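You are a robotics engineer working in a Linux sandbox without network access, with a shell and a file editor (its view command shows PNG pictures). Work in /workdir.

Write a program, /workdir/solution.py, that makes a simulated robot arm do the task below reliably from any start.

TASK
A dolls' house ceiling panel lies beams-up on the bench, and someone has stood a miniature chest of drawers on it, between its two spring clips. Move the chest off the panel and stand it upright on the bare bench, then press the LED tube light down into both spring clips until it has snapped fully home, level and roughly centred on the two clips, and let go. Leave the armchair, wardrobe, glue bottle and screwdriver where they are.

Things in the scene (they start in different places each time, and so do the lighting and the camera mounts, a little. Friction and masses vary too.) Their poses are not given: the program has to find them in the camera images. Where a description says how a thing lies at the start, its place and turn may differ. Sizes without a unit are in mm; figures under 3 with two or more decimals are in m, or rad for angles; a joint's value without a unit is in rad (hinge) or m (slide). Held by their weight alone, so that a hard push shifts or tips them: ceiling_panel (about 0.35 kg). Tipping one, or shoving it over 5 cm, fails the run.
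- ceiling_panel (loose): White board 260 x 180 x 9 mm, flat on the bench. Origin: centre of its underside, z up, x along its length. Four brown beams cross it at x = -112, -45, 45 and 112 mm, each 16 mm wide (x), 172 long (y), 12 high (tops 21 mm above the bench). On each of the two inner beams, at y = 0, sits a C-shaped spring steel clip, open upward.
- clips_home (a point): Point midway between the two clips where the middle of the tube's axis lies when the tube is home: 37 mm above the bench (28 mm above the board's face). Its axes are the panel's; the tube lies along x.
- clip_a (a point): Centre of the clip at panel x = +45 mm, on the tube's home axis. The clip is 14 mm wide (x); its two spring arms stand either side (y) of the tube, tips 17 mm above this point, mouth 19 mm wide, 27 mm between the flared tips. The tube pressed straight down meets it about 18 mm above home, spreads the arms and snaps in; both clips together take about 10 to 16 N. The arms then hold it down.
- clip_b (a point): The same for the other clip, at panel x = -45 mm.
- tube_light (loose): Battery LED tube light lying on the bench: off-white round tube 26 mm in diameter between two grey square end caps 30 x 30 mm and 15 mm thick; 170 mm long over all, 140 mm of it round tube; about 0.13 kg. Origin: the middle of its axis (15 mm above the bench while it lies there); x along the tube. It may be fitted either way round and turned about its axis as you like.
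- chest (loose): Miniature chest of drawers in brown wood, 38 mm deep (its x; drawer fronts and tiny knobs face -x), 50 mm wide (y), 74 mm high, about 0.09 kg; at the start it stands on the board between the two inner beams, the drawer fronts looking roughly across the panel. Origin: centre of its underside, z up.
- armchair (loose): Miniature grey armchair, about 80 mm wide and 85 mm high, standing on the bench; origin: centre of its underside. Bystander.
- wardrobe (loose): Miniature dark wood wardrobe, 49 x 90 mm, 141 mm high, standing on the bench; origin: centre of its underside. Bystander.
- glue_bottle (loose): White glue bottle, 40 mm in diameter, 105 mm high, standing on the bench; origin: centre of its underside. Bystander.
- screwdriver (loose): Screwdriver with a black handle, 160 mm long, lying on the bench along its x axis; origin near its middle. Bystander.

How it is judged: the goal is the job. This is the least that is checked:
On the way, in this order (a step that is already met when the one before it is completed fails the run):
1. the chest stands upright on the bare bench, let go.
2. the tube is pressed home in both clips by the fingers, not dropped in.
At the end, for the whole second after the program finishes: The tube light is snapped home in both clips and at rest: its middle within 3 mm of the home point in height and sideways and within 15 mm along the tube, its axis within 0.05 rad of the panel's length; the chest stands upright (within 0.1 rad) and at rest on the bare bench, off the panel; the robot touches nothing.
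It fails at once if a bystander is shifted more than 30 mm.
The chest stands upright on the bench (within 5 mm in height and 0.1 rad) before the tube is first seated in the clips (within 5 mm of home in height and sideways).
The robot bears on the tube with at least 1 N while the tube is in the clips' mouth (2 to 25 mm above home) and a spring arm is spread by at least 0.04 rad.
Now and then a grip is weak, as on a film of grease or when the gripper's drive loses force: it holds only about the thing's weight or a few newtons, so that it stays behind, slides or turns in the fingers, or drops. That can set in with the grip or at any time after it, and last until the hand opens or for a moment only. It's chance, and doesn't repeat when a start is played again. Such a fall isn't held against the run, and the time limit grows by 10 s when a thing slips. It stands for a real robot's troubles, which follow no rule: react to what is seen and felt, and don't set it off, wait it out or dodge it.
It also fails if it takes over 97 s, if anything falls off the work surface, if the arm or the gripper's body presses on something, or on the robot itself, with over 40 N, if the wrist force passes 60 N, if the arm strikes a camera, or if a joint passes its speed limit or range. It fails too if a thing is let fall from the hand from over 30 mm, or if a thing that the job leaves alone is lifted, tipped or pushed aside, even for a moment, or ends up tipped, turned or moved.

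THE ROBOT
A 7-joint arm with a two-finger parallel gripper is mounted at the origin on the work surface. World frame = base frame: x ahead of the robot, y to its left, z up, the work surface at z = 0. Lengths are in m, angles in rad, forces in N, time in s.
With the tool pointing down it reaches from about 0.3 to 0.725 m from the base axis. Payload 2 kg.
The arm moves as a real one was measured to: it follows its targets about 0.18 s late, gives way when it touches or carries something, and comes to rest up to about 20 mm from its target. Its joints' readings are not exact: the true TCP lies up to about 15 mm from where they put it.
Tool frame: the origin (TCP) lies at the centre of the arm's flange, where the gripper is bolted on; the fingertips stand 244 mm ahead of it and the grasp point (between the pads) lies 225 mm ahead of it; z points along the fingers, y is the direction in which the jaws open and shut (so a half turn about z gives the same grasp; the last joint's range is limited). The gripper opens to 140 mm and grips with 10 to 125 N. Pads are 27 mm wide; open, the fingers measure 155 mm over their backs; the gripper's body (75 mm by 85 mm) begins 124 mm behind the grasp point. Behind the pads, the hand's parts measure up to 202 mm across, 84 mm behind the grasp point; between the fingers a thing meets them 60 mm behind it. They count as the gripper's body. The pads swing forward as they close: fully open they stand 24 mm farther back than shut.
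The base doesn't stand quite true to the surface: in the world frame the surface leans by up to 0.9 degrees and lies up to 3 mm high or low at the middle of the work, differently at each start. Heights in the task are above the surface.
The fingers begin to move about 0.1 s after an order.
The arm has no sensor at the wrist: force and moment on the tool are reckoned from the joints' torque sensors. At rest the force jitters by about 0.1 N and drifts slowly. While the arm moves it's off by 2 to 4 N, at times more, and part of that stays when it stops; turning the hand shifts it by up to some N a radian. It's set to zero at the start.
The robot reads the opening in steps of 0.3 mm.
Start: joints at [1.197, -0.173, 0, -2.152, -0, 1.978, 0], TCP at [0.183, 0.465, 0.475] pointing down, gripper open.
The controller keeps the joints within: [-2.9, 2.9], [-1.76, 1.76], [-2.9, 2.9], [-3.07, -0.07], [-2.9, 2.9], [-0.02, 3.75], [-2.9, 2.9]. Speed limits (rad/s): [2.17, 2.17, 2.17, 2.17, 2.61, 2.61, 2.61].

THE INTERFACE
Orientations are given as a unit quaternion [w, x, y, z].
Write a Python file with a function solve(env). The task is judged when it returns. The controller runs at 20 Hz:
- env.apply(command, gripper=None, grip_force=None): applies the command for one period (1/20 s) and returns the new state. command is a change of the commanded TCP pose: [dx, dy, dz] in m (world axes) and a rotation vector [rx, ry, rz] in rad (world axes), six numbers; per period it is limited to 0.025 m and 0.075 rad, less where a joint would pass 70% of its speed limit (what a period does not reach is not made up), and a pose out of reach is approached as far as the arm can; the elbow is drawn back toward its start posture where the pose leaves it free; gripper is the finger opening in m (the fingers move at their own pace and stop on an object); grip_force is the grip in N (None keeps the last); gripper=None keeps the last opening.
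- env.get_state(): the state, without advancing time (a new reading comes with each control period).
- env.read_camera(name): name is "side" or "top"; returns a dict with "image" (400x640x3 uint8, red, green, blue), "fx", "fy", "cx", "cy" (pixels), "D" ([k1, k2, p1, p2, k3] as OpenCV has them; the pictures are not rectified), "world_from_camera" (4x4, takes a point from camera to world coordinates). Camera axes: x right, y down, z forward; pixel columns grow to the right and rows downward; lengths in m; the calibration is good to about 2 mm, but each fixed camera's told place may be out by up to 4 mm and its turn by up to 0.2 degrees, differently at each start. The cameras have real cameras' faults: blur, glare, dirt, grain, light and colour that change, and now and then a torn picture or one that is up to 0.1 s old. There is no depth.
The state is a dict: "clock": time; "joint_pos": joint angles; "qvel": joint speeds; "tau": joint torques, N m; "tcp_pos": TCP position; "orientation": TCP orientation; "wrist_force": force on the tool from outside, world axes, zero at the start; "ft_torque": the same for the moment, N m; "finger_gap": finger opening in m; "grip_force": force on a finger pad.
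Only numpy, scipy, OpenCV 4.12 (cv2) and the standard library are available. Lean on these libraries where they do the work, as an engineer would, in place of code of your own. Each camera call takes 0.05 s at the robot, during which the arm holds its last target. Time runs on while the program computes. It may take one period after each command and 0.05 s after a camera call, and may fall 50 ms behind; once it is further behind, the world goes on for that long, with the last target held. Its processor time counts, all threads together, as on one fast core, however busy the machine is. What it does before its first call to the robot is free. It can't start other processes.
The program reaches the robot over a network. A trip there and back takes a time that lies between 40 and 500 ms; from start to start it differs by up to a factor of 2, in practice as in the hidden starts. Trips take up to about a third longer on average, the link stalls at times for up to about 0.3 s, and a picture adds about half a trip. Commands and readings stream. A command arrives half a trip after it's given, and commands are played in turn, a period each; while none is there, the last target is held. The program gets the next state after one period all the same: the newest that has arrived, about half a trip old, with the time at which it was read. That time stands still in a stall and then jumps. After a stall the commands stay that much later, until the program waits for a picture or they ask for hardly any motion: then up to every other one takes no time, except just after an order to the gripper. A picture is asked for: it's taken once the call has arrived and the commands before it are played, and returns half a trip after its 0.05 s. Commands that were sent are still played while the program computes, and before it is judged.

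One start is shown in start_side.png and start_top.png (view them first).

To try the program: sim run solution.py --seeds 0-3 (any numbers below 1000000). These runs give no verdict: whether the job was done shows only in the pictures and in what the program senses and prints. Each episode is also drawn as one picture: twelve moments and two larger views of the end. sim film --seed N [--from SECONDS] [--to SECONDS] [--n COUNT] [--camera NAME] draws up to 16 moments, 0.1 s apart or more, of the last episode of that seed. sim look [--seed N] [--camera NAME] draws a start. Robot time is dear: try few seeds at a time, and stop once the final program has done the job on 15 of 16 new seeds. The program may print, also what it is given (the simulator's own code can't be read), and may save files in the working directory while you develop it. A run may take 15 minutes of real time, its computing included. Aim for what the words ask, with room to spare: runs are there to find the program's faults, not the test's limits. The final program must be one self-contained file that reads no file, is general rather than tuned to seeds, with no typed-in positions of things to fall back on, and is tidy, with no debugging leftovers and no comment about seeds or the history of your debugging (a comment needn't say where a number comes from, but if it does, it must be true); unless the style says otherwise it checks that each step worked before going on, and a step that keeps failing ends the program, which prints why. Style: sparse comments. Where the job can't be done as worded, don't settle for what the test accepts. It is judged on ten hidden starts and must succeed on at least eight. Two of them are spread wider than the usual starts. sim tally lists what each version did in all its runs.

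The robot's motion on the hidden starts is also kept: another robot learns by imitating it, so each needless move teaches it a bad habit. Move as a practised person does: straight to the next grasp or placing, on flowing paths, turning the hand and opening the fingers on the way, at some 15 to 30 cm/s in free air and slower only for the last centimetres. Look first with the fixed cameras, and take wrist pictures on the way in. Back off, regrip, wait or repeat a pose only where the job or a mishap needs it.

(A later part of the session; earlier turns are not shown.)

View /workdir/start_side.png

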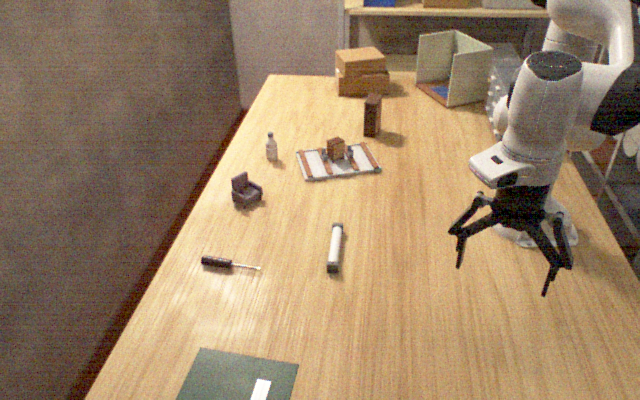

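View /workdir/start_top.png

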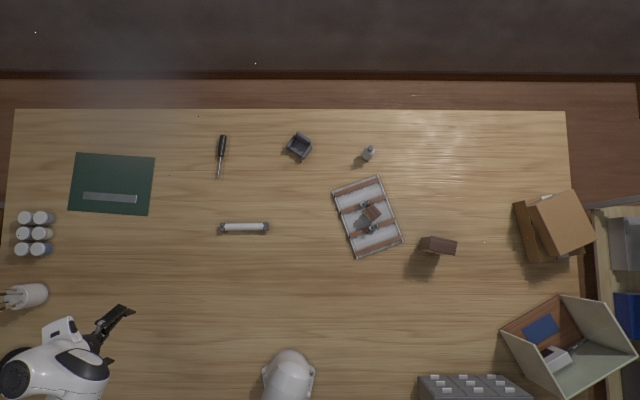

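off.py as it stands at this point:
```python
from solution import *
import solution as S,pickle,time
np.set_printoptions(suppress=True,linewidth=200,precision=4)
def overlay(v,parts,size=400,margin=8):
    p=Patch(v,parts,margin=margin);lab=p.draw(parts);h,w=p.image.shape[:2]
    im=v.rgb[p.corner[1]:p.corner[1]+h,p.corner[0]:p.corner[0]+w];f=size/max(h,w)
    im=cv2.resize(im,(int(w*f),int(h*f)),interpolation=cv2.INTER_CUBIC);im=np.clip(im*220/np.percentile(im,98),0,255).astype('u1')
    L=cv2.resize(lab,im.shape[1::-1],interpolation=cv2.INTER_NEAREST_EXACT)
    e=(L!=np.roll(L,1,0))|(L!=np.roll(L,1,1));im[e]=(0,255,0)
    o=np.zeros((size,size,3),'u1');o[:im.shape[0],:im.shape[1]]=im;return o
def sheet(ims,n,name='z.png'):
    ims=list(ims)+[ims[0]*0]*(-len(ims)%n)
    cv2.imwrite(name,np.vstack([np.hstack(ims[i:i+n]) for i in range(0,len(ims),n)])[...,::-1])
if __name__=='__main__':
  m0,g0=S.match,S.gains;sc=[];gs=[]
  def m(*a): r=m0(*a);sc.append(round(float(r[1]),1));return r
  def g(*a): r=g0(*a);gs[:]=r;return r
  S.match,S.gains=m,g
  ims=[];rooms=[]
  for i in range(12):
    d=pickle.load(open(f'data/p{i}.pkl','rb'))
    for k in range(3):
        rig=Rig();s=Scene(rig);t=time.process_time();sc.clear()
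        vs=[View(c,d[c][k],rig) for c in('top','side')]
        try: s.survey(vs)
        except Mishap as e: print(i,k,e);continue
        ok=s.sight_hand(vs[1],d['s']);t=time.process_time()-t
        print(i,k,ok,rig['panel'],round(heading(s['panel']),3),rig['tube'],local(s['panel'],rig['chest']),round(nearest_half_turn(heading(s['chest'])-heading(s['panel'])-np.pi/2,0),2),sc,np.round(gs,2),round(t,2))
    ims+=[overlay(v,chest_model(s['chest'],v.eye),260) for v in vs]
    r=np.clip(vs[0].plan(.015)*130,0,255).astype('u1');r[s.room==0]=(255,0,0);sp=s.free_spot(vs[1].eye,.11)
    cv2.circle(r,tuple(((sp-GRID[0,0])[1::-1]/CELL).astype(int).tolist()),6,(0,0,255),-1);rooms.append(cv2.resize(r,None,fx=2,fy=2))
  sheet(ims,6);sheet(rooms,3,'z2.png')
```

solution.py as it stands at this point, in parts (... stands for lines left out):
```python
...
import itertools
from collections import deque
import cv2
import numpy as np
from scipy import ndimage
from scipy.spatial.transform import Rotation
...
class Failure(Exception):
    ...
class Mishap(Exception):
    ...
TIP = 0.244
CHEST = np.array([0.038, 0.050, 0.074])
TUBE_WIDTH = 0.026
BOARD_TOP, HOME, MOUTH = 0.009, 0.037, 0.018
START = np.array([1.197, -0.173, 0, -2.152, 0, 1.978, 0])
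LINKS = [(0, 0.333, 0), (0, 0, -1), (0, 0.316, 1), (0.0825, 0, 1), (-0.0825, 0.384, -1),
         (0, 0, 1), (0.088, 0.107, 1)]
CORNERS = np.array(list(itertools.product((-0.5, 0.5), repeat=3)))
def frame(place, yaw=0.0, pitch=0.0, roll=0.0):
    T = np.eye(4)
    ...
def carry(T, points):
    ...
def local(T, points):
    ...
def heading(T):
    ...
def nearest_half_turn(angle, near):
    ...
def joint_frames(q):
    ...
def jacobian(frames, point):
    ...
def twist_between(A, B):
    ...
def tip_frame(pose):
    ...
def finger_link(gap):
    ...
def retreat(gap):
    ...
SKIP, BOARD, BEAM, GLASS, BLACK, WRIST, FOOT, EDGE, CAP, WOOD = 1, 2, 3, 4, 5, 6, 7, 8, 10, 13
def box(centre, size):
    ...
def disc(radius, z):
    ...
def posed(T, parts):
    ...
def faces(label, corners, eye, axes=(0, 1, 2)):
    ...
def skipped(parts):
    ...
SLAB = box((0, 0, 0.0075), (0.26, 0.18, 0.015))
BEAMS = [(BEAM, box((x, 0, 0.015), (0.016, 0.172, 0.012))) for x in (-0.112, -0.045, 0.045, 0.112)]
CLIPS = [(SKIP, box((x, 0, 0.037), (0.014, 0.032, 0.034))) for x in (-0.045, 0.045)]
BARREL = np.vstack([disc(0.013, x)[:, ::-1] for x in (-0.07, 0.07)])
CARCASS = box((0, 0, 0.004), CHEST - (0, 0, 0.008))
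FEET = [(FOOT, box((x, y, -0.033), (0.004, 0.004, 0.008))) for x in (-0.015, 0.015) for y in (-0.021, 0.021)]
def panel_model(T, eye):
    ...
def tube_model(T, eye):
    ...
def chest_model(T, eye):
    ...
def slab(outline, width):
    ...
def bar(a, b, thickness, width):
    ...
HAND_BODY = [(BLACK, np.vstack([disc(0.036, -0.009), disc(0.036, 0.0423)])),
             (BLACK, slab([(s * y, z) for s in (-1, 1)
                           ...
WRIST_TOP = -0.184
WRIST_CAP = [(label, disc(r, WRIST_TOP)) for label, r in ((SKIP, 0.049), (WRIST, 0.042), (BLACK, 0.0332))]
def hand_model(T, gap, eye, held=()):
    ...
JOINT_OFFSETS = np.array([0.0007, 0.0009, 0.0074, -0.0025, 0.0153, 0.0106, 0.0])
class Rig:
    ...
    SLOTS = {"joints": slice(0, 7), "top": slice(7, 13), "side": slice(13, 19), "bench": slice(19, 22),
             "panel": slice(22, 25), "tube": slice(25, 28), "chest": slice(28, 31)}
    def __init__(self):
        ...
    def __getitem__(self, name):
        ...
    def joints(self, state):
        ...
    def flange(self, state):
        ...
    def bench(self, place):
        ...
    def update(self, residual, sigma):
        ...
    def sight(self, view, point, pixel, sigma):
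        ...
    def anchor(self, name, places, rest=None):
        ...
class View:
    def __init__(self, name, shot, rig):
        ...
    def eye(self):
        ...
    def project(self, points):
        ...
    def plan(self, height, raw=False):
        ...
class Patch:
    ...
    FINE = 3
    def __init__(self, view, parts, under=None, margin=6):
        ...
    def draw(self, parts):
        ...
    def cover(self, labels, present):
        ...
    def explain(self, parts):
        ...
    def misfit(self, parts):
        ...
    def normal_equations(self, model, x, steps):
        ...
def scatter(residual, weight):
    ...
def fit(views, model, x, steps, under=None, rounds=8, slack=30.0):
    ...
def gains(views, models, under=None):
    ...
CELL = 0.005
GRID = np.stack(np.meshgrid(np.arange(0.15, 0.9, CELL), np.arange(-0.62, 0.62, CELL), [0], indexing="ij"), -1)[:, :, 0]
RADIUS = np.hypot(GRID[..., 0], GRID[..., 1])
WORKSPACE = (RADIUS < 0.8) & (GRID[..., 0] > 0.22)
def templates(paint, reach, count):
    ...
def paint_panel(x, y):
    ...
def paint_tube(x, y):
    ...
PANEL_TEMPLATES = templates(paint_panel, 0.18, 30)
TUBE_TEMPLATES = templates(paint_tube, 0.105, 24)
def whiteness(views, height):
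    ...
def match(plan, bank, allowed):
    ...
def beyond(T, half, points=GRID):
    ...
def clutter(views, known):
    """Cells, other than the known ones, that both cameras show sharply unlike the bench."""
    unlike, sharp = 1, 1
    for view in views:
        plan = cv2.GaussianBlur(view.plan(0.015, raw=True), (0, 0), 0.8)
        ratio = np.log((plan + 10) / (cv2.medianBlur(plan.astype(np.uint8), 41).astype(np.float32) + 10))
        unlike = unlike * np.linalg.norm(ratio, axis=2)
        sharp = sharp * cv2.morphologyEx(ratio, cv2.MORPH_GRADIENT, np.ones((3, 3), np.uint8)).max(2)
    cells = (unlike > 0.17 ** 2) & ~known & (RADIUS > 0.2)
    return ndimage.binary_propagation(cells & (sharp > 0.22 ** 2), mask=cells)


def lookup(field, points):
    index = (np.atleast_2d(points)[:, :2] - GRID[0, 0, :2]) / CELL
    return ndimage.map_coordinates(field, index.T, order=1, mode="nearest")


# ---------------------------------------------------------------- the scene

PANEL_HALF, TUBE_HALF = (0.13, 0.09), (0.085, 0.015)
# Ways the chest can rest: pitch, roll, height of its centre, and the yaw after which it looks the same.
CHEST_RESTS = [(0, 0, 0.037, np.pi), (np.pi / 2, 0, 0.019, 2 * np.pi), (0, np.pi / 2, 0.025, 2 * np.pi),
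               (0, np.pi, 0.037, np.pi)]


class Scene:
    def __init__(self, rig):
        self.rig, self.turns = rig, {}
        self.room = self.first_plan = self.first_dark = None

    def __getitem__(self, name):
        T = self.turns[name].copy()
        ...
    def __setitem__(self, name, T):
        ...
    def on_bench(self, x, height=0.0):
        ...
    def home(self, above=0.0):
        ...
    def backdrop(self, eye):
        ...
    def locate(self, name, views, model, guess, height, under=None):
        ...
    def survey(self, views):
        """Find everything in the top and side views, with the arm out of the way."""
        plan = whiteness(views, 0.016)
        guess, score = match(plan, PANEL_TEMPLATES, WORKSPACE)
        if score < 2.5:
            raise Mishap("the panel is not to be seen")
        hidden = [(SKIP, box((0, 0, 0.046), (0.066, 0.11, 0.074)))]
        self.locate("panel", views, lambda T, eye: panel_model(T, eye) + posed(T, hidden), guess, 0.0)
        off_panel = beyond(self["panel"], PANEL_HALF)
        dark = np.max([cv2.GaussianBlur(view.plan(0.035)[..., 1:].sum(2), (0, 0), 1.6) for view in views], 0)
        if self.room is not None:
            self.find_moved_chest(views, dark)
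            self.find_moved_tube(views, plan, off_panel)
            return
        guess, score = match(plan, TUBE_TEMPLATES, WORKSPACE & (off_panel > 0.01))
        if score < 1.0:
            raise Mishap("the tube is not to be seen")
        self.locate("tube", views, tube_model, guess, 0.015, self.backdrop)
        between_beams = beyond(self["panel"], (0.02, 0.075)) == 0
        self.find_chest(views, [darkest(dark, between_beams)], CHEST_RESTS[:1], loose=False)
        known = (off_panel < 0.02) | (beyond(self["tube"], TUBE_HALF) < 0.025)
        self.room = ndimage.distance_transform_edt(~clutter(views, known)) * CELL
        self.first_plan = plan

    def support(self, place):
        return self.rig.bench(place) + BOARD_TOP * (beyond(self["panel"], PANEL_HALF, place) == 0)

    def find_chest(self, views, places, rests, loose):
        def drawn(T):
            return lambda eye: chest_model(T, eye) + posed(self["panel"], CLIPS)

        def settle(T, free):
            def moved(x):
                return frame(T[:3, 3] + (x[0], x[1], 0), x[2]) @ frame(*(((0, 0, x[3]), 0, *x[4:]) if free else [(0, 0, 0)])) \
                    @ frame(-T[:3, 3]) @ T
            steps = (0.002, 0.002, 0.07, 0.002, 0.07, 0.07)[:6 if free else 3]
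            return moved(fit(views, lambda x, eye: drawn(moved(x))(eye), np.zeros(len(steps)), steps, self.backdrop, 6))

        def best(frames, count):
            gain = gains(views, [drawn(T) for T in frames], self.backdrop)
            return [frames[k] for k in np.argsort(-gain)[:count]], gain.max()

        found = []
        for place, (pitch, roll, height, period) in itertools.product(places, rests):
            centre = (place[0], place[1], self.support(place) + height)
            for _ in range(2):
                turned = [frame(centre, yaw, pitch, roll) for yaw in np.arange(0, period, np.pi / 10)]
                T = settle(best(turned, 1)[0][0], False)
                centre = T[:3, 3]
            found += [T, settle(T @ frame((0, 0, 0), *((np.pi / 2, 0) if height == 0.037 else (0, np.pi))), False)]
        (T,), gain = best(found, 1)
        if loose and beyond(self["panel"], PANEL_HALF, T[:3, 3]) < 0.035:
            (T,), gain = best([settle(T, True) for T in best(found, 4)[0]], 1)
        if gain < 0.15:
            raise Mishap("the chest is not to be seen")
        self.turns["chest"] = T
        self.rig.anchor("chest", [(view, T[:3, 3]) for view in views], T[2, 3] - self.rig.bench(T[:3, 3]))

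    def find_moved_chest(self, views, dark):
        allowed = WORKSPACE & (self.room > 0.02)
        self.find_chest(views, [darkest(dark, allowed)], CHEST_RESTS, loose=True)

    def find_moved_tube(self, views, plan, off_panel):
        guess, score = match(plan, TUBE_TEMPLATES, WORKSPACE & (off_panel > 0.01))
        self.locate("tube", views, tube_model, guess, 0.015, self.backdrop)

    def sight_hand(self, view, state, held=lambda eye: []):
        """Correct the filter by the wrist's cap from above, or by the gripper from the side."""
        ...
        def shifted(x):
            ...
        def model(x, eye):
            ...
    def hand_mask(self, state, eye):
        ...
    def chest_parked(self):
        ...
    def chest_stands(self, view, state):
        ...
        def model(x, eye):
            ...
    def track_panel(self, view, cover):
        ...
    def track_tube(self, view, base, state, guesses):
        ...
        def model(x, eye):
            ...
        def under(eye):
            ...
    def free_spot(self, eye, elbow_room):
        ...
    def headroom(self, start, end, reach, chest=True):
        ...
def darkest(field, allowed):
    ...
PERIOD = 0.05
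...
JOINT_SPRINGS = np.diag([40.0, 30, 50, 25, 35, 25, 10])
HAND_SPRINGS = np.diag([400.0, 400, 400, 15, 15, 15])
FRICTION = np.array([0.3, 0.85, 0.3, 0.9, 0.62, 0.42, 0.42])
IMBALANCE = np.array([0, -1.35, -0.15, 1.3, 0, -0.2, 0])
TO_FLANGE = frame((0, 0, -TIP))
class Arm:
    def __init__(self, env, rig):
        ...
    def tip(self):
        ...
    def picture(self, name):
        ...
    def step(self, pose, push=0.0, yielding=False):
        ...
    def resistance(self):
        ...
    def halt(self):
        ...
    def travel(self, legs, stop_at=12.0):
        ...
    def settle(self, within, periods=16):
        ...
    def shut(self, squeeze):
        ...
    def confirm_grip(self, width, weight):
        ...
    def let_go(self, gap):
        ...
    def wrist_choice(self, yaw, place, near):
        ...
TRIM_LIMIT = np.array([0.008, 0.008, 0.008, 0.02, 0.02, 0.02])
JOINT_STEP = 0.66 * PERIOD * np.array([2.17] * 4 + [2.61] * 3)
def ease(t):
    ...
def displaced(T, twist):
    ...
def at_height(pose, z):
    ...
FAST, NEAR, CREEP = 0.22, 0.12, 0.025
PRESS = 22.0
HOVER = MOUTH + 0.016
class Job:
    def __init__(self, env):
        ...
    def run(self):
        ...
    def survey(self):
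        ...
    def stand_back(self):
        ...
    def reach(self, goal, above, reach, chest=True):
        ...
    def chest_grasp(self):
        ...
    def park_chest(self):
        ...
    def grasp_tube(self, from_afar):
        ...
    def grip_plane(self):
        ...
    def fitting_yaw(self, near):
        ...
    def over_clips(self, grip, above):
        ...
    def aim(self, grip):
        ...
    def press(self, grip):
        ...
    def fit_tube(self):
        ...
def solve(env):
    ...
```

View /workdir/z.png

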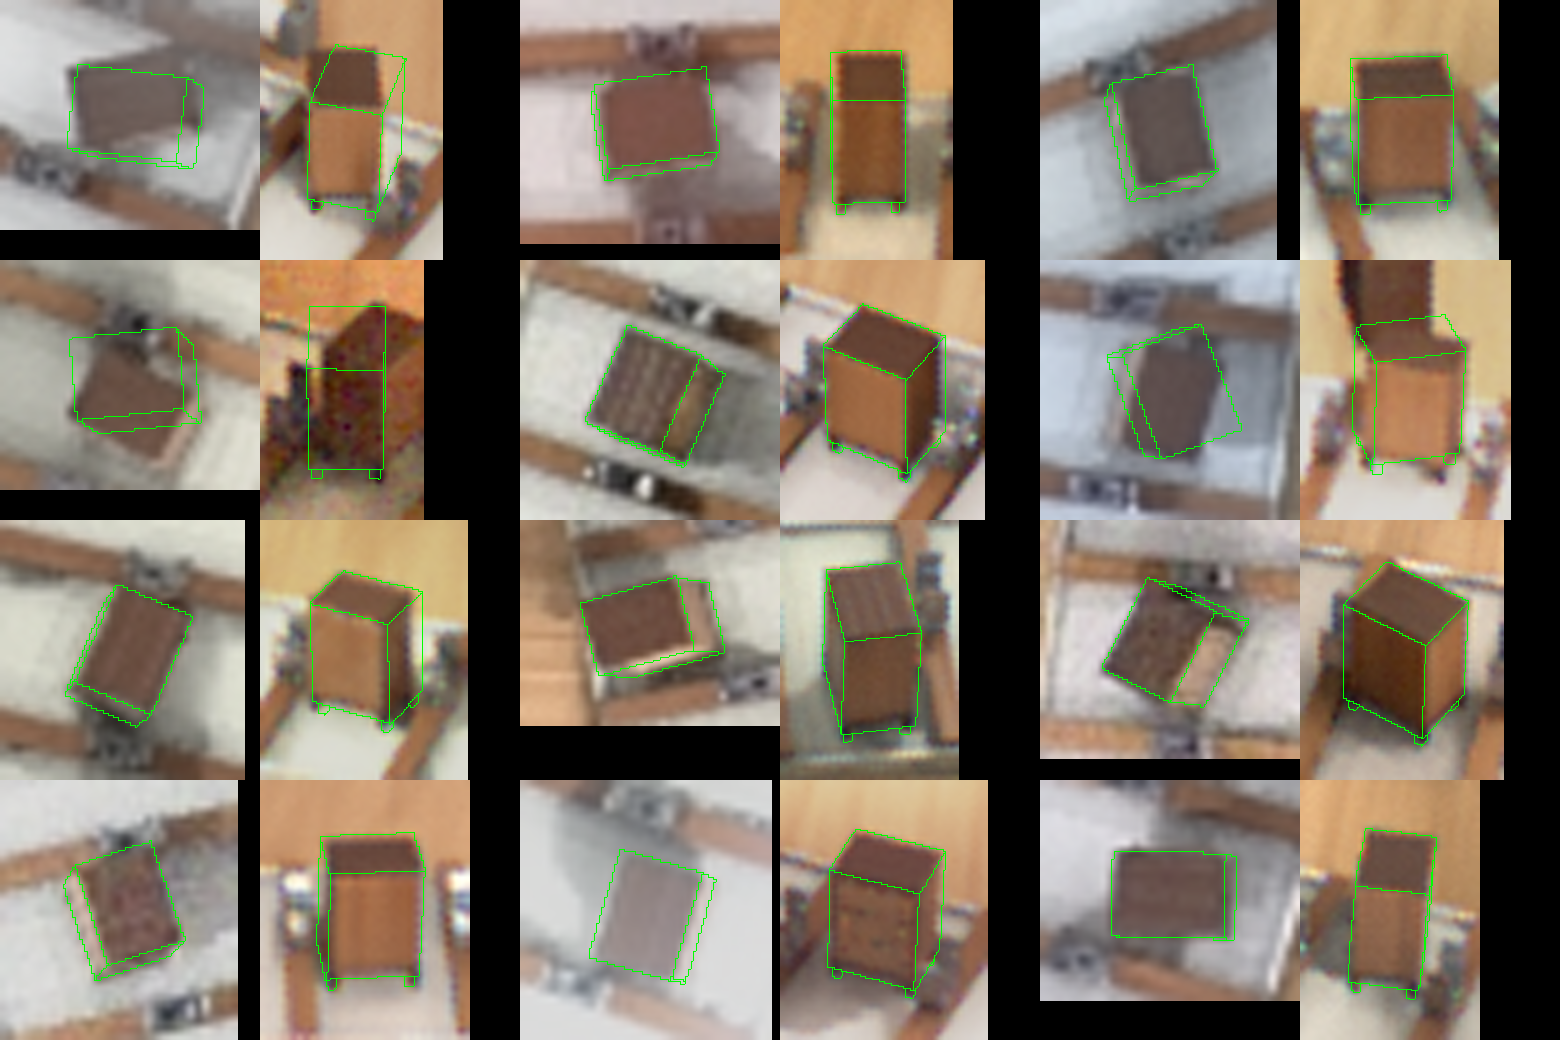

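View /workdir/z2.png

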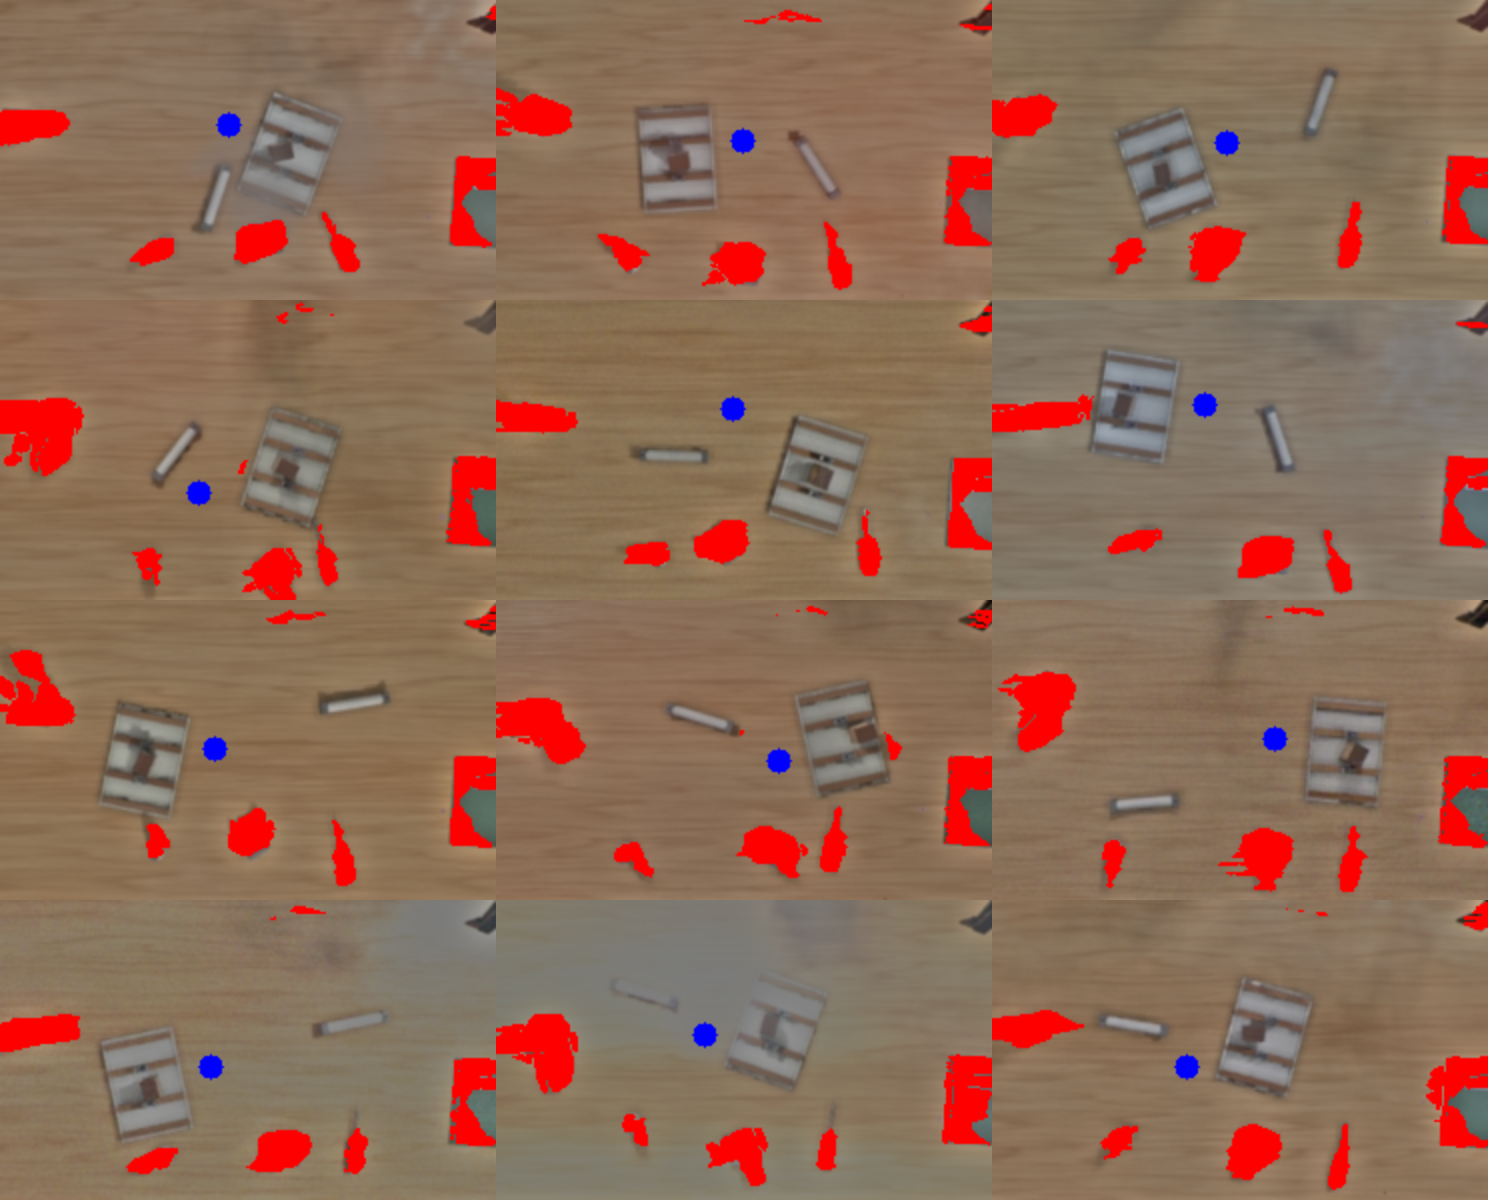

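```bash
cd /workdir; python3 - <<'E'
s=open('part2.py').read()
a=s.index("    def find_chest(self");b=s.index("    def find_moved_tube")
s=s[:a]+'''    def chest_guesses(self, views, centres, rest):
        """Frames at which both views show a dark box with the outline of its uppermost face."""
        pitch, roll, height = rest
        size = abs(frame((0, 0, 0), 0, pitch, roll)[:3, :3]) @ (CHEST - (0.003, 0, 0))
        run = np.array([-0.35, 0, 0.35])
        rim = np.array([np.c_[run * 0 + s, run][:, ::d] for s in (-0.5, 0.5) for d in (1, -1)])
        rim, outward = rim * size[:2], 0.004 * np.trunc(2 * rim)
        outline = np.pad([rim - outward, rim + outward], [(0, 0)] * 3 + [(0, 1)], constant_values=height)
        centres = np.c_[centres[:, :2], self.support(centres.mean(0)) + height + 0 * centres[:, 0]]
        yaws = np.arange(12) * np.pi / 12
        points = np.array([carry(frame((0, 0, 0), yaw), np.vstack([outline.reshape(-1, 3), 0.6 * CORNERS * size]))
                           for yaw in yaws])
        score = 0
        for view in views:
            uv = view.project(centres[:, None] + points.reshape(-1, 3)).astype(np.float32)
            tone = cv2.remap(np.log(view.image[..., 1] + 0.1), uv, None, cv2.INTER_LINEAR).reshape(len(centres), 12, -1)
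            inside, outside = tone[..., :24].reshape(len(centres), 12, 2, 4, 3).mean(4).transpose(2, 0, 1, 3)
            score = score + np.tanh((outside - inside) / 0.4).mean(2) - 0.5 * tone[..., 24:].max(2)
        peaks = np.where(score == ndimage.maximum_filter(score.max(0), 5, mode="wrap"), score, -np.inf)
        best = zip(*np.unravel_index(np.argsort(-peaks, None)[:2], peaks.shape))
        return [frame(centres[i], yaws[k], pitch, roll) for i, k in best]

    def find_chest(self, views, guesses, loose=False):
        def drawn(T):
            return lambda eye: chest_model(T, eye) + posed(self["panel"], CLIPS)

        def settle(T, freedoms):
            def moved(x):
                return displaced(T, np.bincount([0, 1, 5, 2, 3, 4][:freedoms], x, 6))
            steps = (0.002, 0.002, 0.07, 0.002, 0.07, 0.07)[:freedoms]
            return moved(fit(views, lambda x, eye: drawn(moved(x))(eye), np.zeros(freedoms), steps, self.backdrop, 6))

        def ranked(frames):
            gain = gains(views, [drawn(T) for T in frames], self.backdrop)
            return [frames[k] for k in np.argsort(-gain)], gain.max()

        found, gain = ranked([settle(T, 3) for T in guesses])
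        if gain < 0.5:
            raise Mishap("the chest is not to be seen")
        T = self.turns["chest"] = found[0]
        self.rig.anchor("chest", [(view, T[:3, 3]) for view in views], T[2, 3] - self.rig.bench(T[:3, 3]))

'''+s[b:]
s=s.replace('''        between_beams = beyond(self["panel"], (0.02, 0.075)) == 0
        self.find_chest(views, [darkest(dark, between_beams)], CHEST_RESTS[:1], loose=False)
''','''        between_beams = carry(self["panel"], np.mgrid[-0.018:0.019:0.003, -0.072:0.073:0.003, 0:1].reshape(3, -1).T)
        self.find_chest(views, self.chest_guesses(views, between_beams, CHEST_RESTS[0]))
''')
a=s.index("# Ways the chest");b=s.index("class Scene")
s=s[:a]+"# Ways the chest can rest: pitch, roll and the height of its centre.\nCHEST_RESTS = [(0, 0, 0.037), (np.pi / 2, 0, 0.018), (0, np.pi / 2, 0.025)]\n\n\n"+s[b:]
open('part2.py','w').write(s)
s=open('part1.py').read()
s=s.replace('''    return ndimage.binary_propagation(cells & (sharp > 0.22 ** 2), mask=cells)
''','''    blobs = ndimage.label(ndimage.binary_propagation(cells & (sharp > 0.22 ** 2), mask=cells))[0]
    return (blobs > 0) & (np.bincount(blobs.ravel())[blobs] > 25)
''')
open('part1.py','w').write(s)
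E
cat part1.py part2.py > solution.py;OMP_NUM_THREADS=1 python3 off.py | cut -d']' -f3-
cat > cd.py <<'E'
from off import *
for i in range(12):
    d=pickle.load(open(f'data/p{i}.pkl','rb'));rig=Rig();s=Scene(rig)
    vs=[View(c,d[c][1],rig) for c in('top','side')];s.survey(vs);T=s['chest']
    def m(x,e):
        U=displaced(T,np.r_[x[:2],0,0,0,x[2]]);c=box((0,0,(x[5]+x[6])/2),(x[3],x[4],x[6]-x[5]))
        return posed(U,FEET+faces(WOOD,c,local(U,e)))+posed(s['panel'],CLIPS)
    print(fit(vs,m,(0,0,0,.038,.05,-.029,.037),(.002,.002,.07,.002,.002,.002,.002),s.backdrop,12)*1e3)
E
python3 cd.py
```

View /workdir/z.png

```text
 [-0.0024  0.0288  0.046 ] -1.0 [10.5, 6.4] [1.42 0.01] 0.61
 [-0.0025  0.0292  0.046 ] -1.0 [10.5, 6.4] [1.85 1.32] 0.58
 [-0.0024  0.0288  0.046 ] -1.0 [10.5, 6.4] [1.86 1.33] 0.53
 [0.0036 0.0063 0.046 ] -1.47 [11.1, 5.2] [2.49 0.45] 0.5
 [0.0034 0.0062 0.046 ] -1.47 [11.1, 5.3] [2.45 0.43] 0.5
 [0.0037 0.0065 0.046 ] -1.47 [11.1, 5.3] [2.45 0.43] 0.5
 [ 0.0062 -0.0065  0.046 ] -0.15 [12.7, 5.0] [2.63 0.26] 0.48
 [ 0.0059 -0.0064  0.046 ] -0.17 [12.7, 5.0] [2.64 0.25] 0.47
 [ 0.0062 -0.0065  0.046 ] -0.16 [12.7, 5.0] [2.64 0.26] 0.48
 [-0.0039  0.0193  0.046 ] 1.43 [10.0, 6.0] [2.2  0.04] 0.49
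 [-0.0037  0.0194  0.046 ] 1.42 [10.0, 6.1] [2.36 1.78] 0.51
 [-0.0039  0.0197  0.0461] 1.45 [10.0, 6.1] [2.2  0.06] 0.48
 [0.0022 0.0022 0.046 ] -0.07 [13.2, 6.1] [2.66 0.01] 0.6
 [0.0022 0.0024 0.046 ] -0.07 [13.2, 6.0] [2.53 0.02] 0.56
 [0.0023 0.0023 0.046 ] -0.08 [13.2, 6.1] [2.63 0.01] 0.57
 [-0.0008  0.0238  0.0461] -0.08 [11.4, 5.0] [2.68 1.71] 0.47
 [-0.0009  0.0243  0.0461] -0.08 [11.4, 5.3] [2.68 1.68] 0.49
 [-0.0006  0.0238  0.0461] -0.09 [11.3, 4.9] [2.65 1.67] 0.46
 [-0.0006 -0.0034  0.046 ] -0.18 [11.4, 7.1] [3.   1.74] 0.52
 [-0.001  -0.0034  0.046 ] -0.19 [11.4, 7.1] [2.7 0. ] 0.5
 [-0.0009 -0.0035  0.046 ] -0.19 [11.4, 7.1] [3.01 1.71] 0.5
 [-0.006   0.0448  0.046 ] -1.5 [10.4, 6.7] [2.23 1.8 ] 0.48
 [-0.006   0.0447  0.046 ] -1.5 [10.3, 6.6] [2.3  1.79] 0.47
 [-0.0061  0.0446  0.046 ] -1.5 [10.4, 6.7] [2.26 1.61] 0.48
 [-0.0066 -0.0093  0.046 ] -0.37 [11.4, 6.8] [2.74 1.71] 0.51
 [-0.0064 -0.0092  0.046 ] -0.38 [11.5, 6.7] [2.66 1.66] 0.58
 [-0.0068 -0.009   0.046 ] -0.37 [11.5, 6.8] [2.66 1.74] 0.63
 [0.0074 0.013  0.046 ] 0.04 [10.9, 6.3] [2.88 0.52] 0.54
 [0.0069 0.0128 0.046 ] 0.03 [10.5, 6.0] [2.95 0.53] 0.5
 [0.0072 0.0129 0.046 ] 0.03 [10.9, 6.4] [2.86 0.52] 0.5
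 [0.0039 0.0281 0.046 ] 0.09 [8.4, 3.1] [2.13 1.58] 0.57
 [0.0037 0.0281 0.046 ] 0.09 [8.1, 3.0] [2.05 1.51] 0.76
 [0.0041 0.0288 0.046 ] 0.09 [9.1, 2.8] [1.98 1.51] 0.76
 [0.0026 0.0357 0.046 ] -1.31 [11.7, 7.4] [2.38 0.2 ] 0.6
 [0.0027 0.0356 0.046 ] -1.31 [11.7, 7.3] [2.39 0.2 ] 0.61
 [0.0027 0.0355 0.046 ] -1.31 [11.7, 7.4] [2.4  0.21] 0.63
[ -0.048   -0.0074  10.0221  36.9296  50.7643 -22.7204  34.7014]
[ -0.0782  -0.0924   1.8471  35.7673  49.6478 -28.6503  36.7473]
[ -0.6742  -0.7032  38.7041  37.0992  45.0602 -25.0356  35.6982]
[  0.0675  -0.5576  -3.7325  35.7608  47.4068 -30.4942  35.5608]
[  0.6204  -0.0349  29.9349  35.7406  47.4235 -28.2305  36.5136]
[  0.0832  -0.6714 -25.7501  35.1994  48.487  -30.0341  32.9704]
[  1.1753  -0.848   16.5463  36.2812  46.2191 -27.1989  35.8299]
[  0.4178   0.114   25.9016  35.9455  47.5971 -24.3237  38.1113]
[ -0.6612   0.7246 -10.953   35.1757  48.6626 -24.8815  37.6207]
[ -0.2021  -0.7272  20.8148  35.7009  46.2289 -29.4047  33.9095]
[  0.4868  -1.1961 -30.1425  37.0827  47.305  -27.7662  35.059 ]
[  0.0653  -0.1509   4.9023  37.403   48.8805 -25.2654  35.5005]
```

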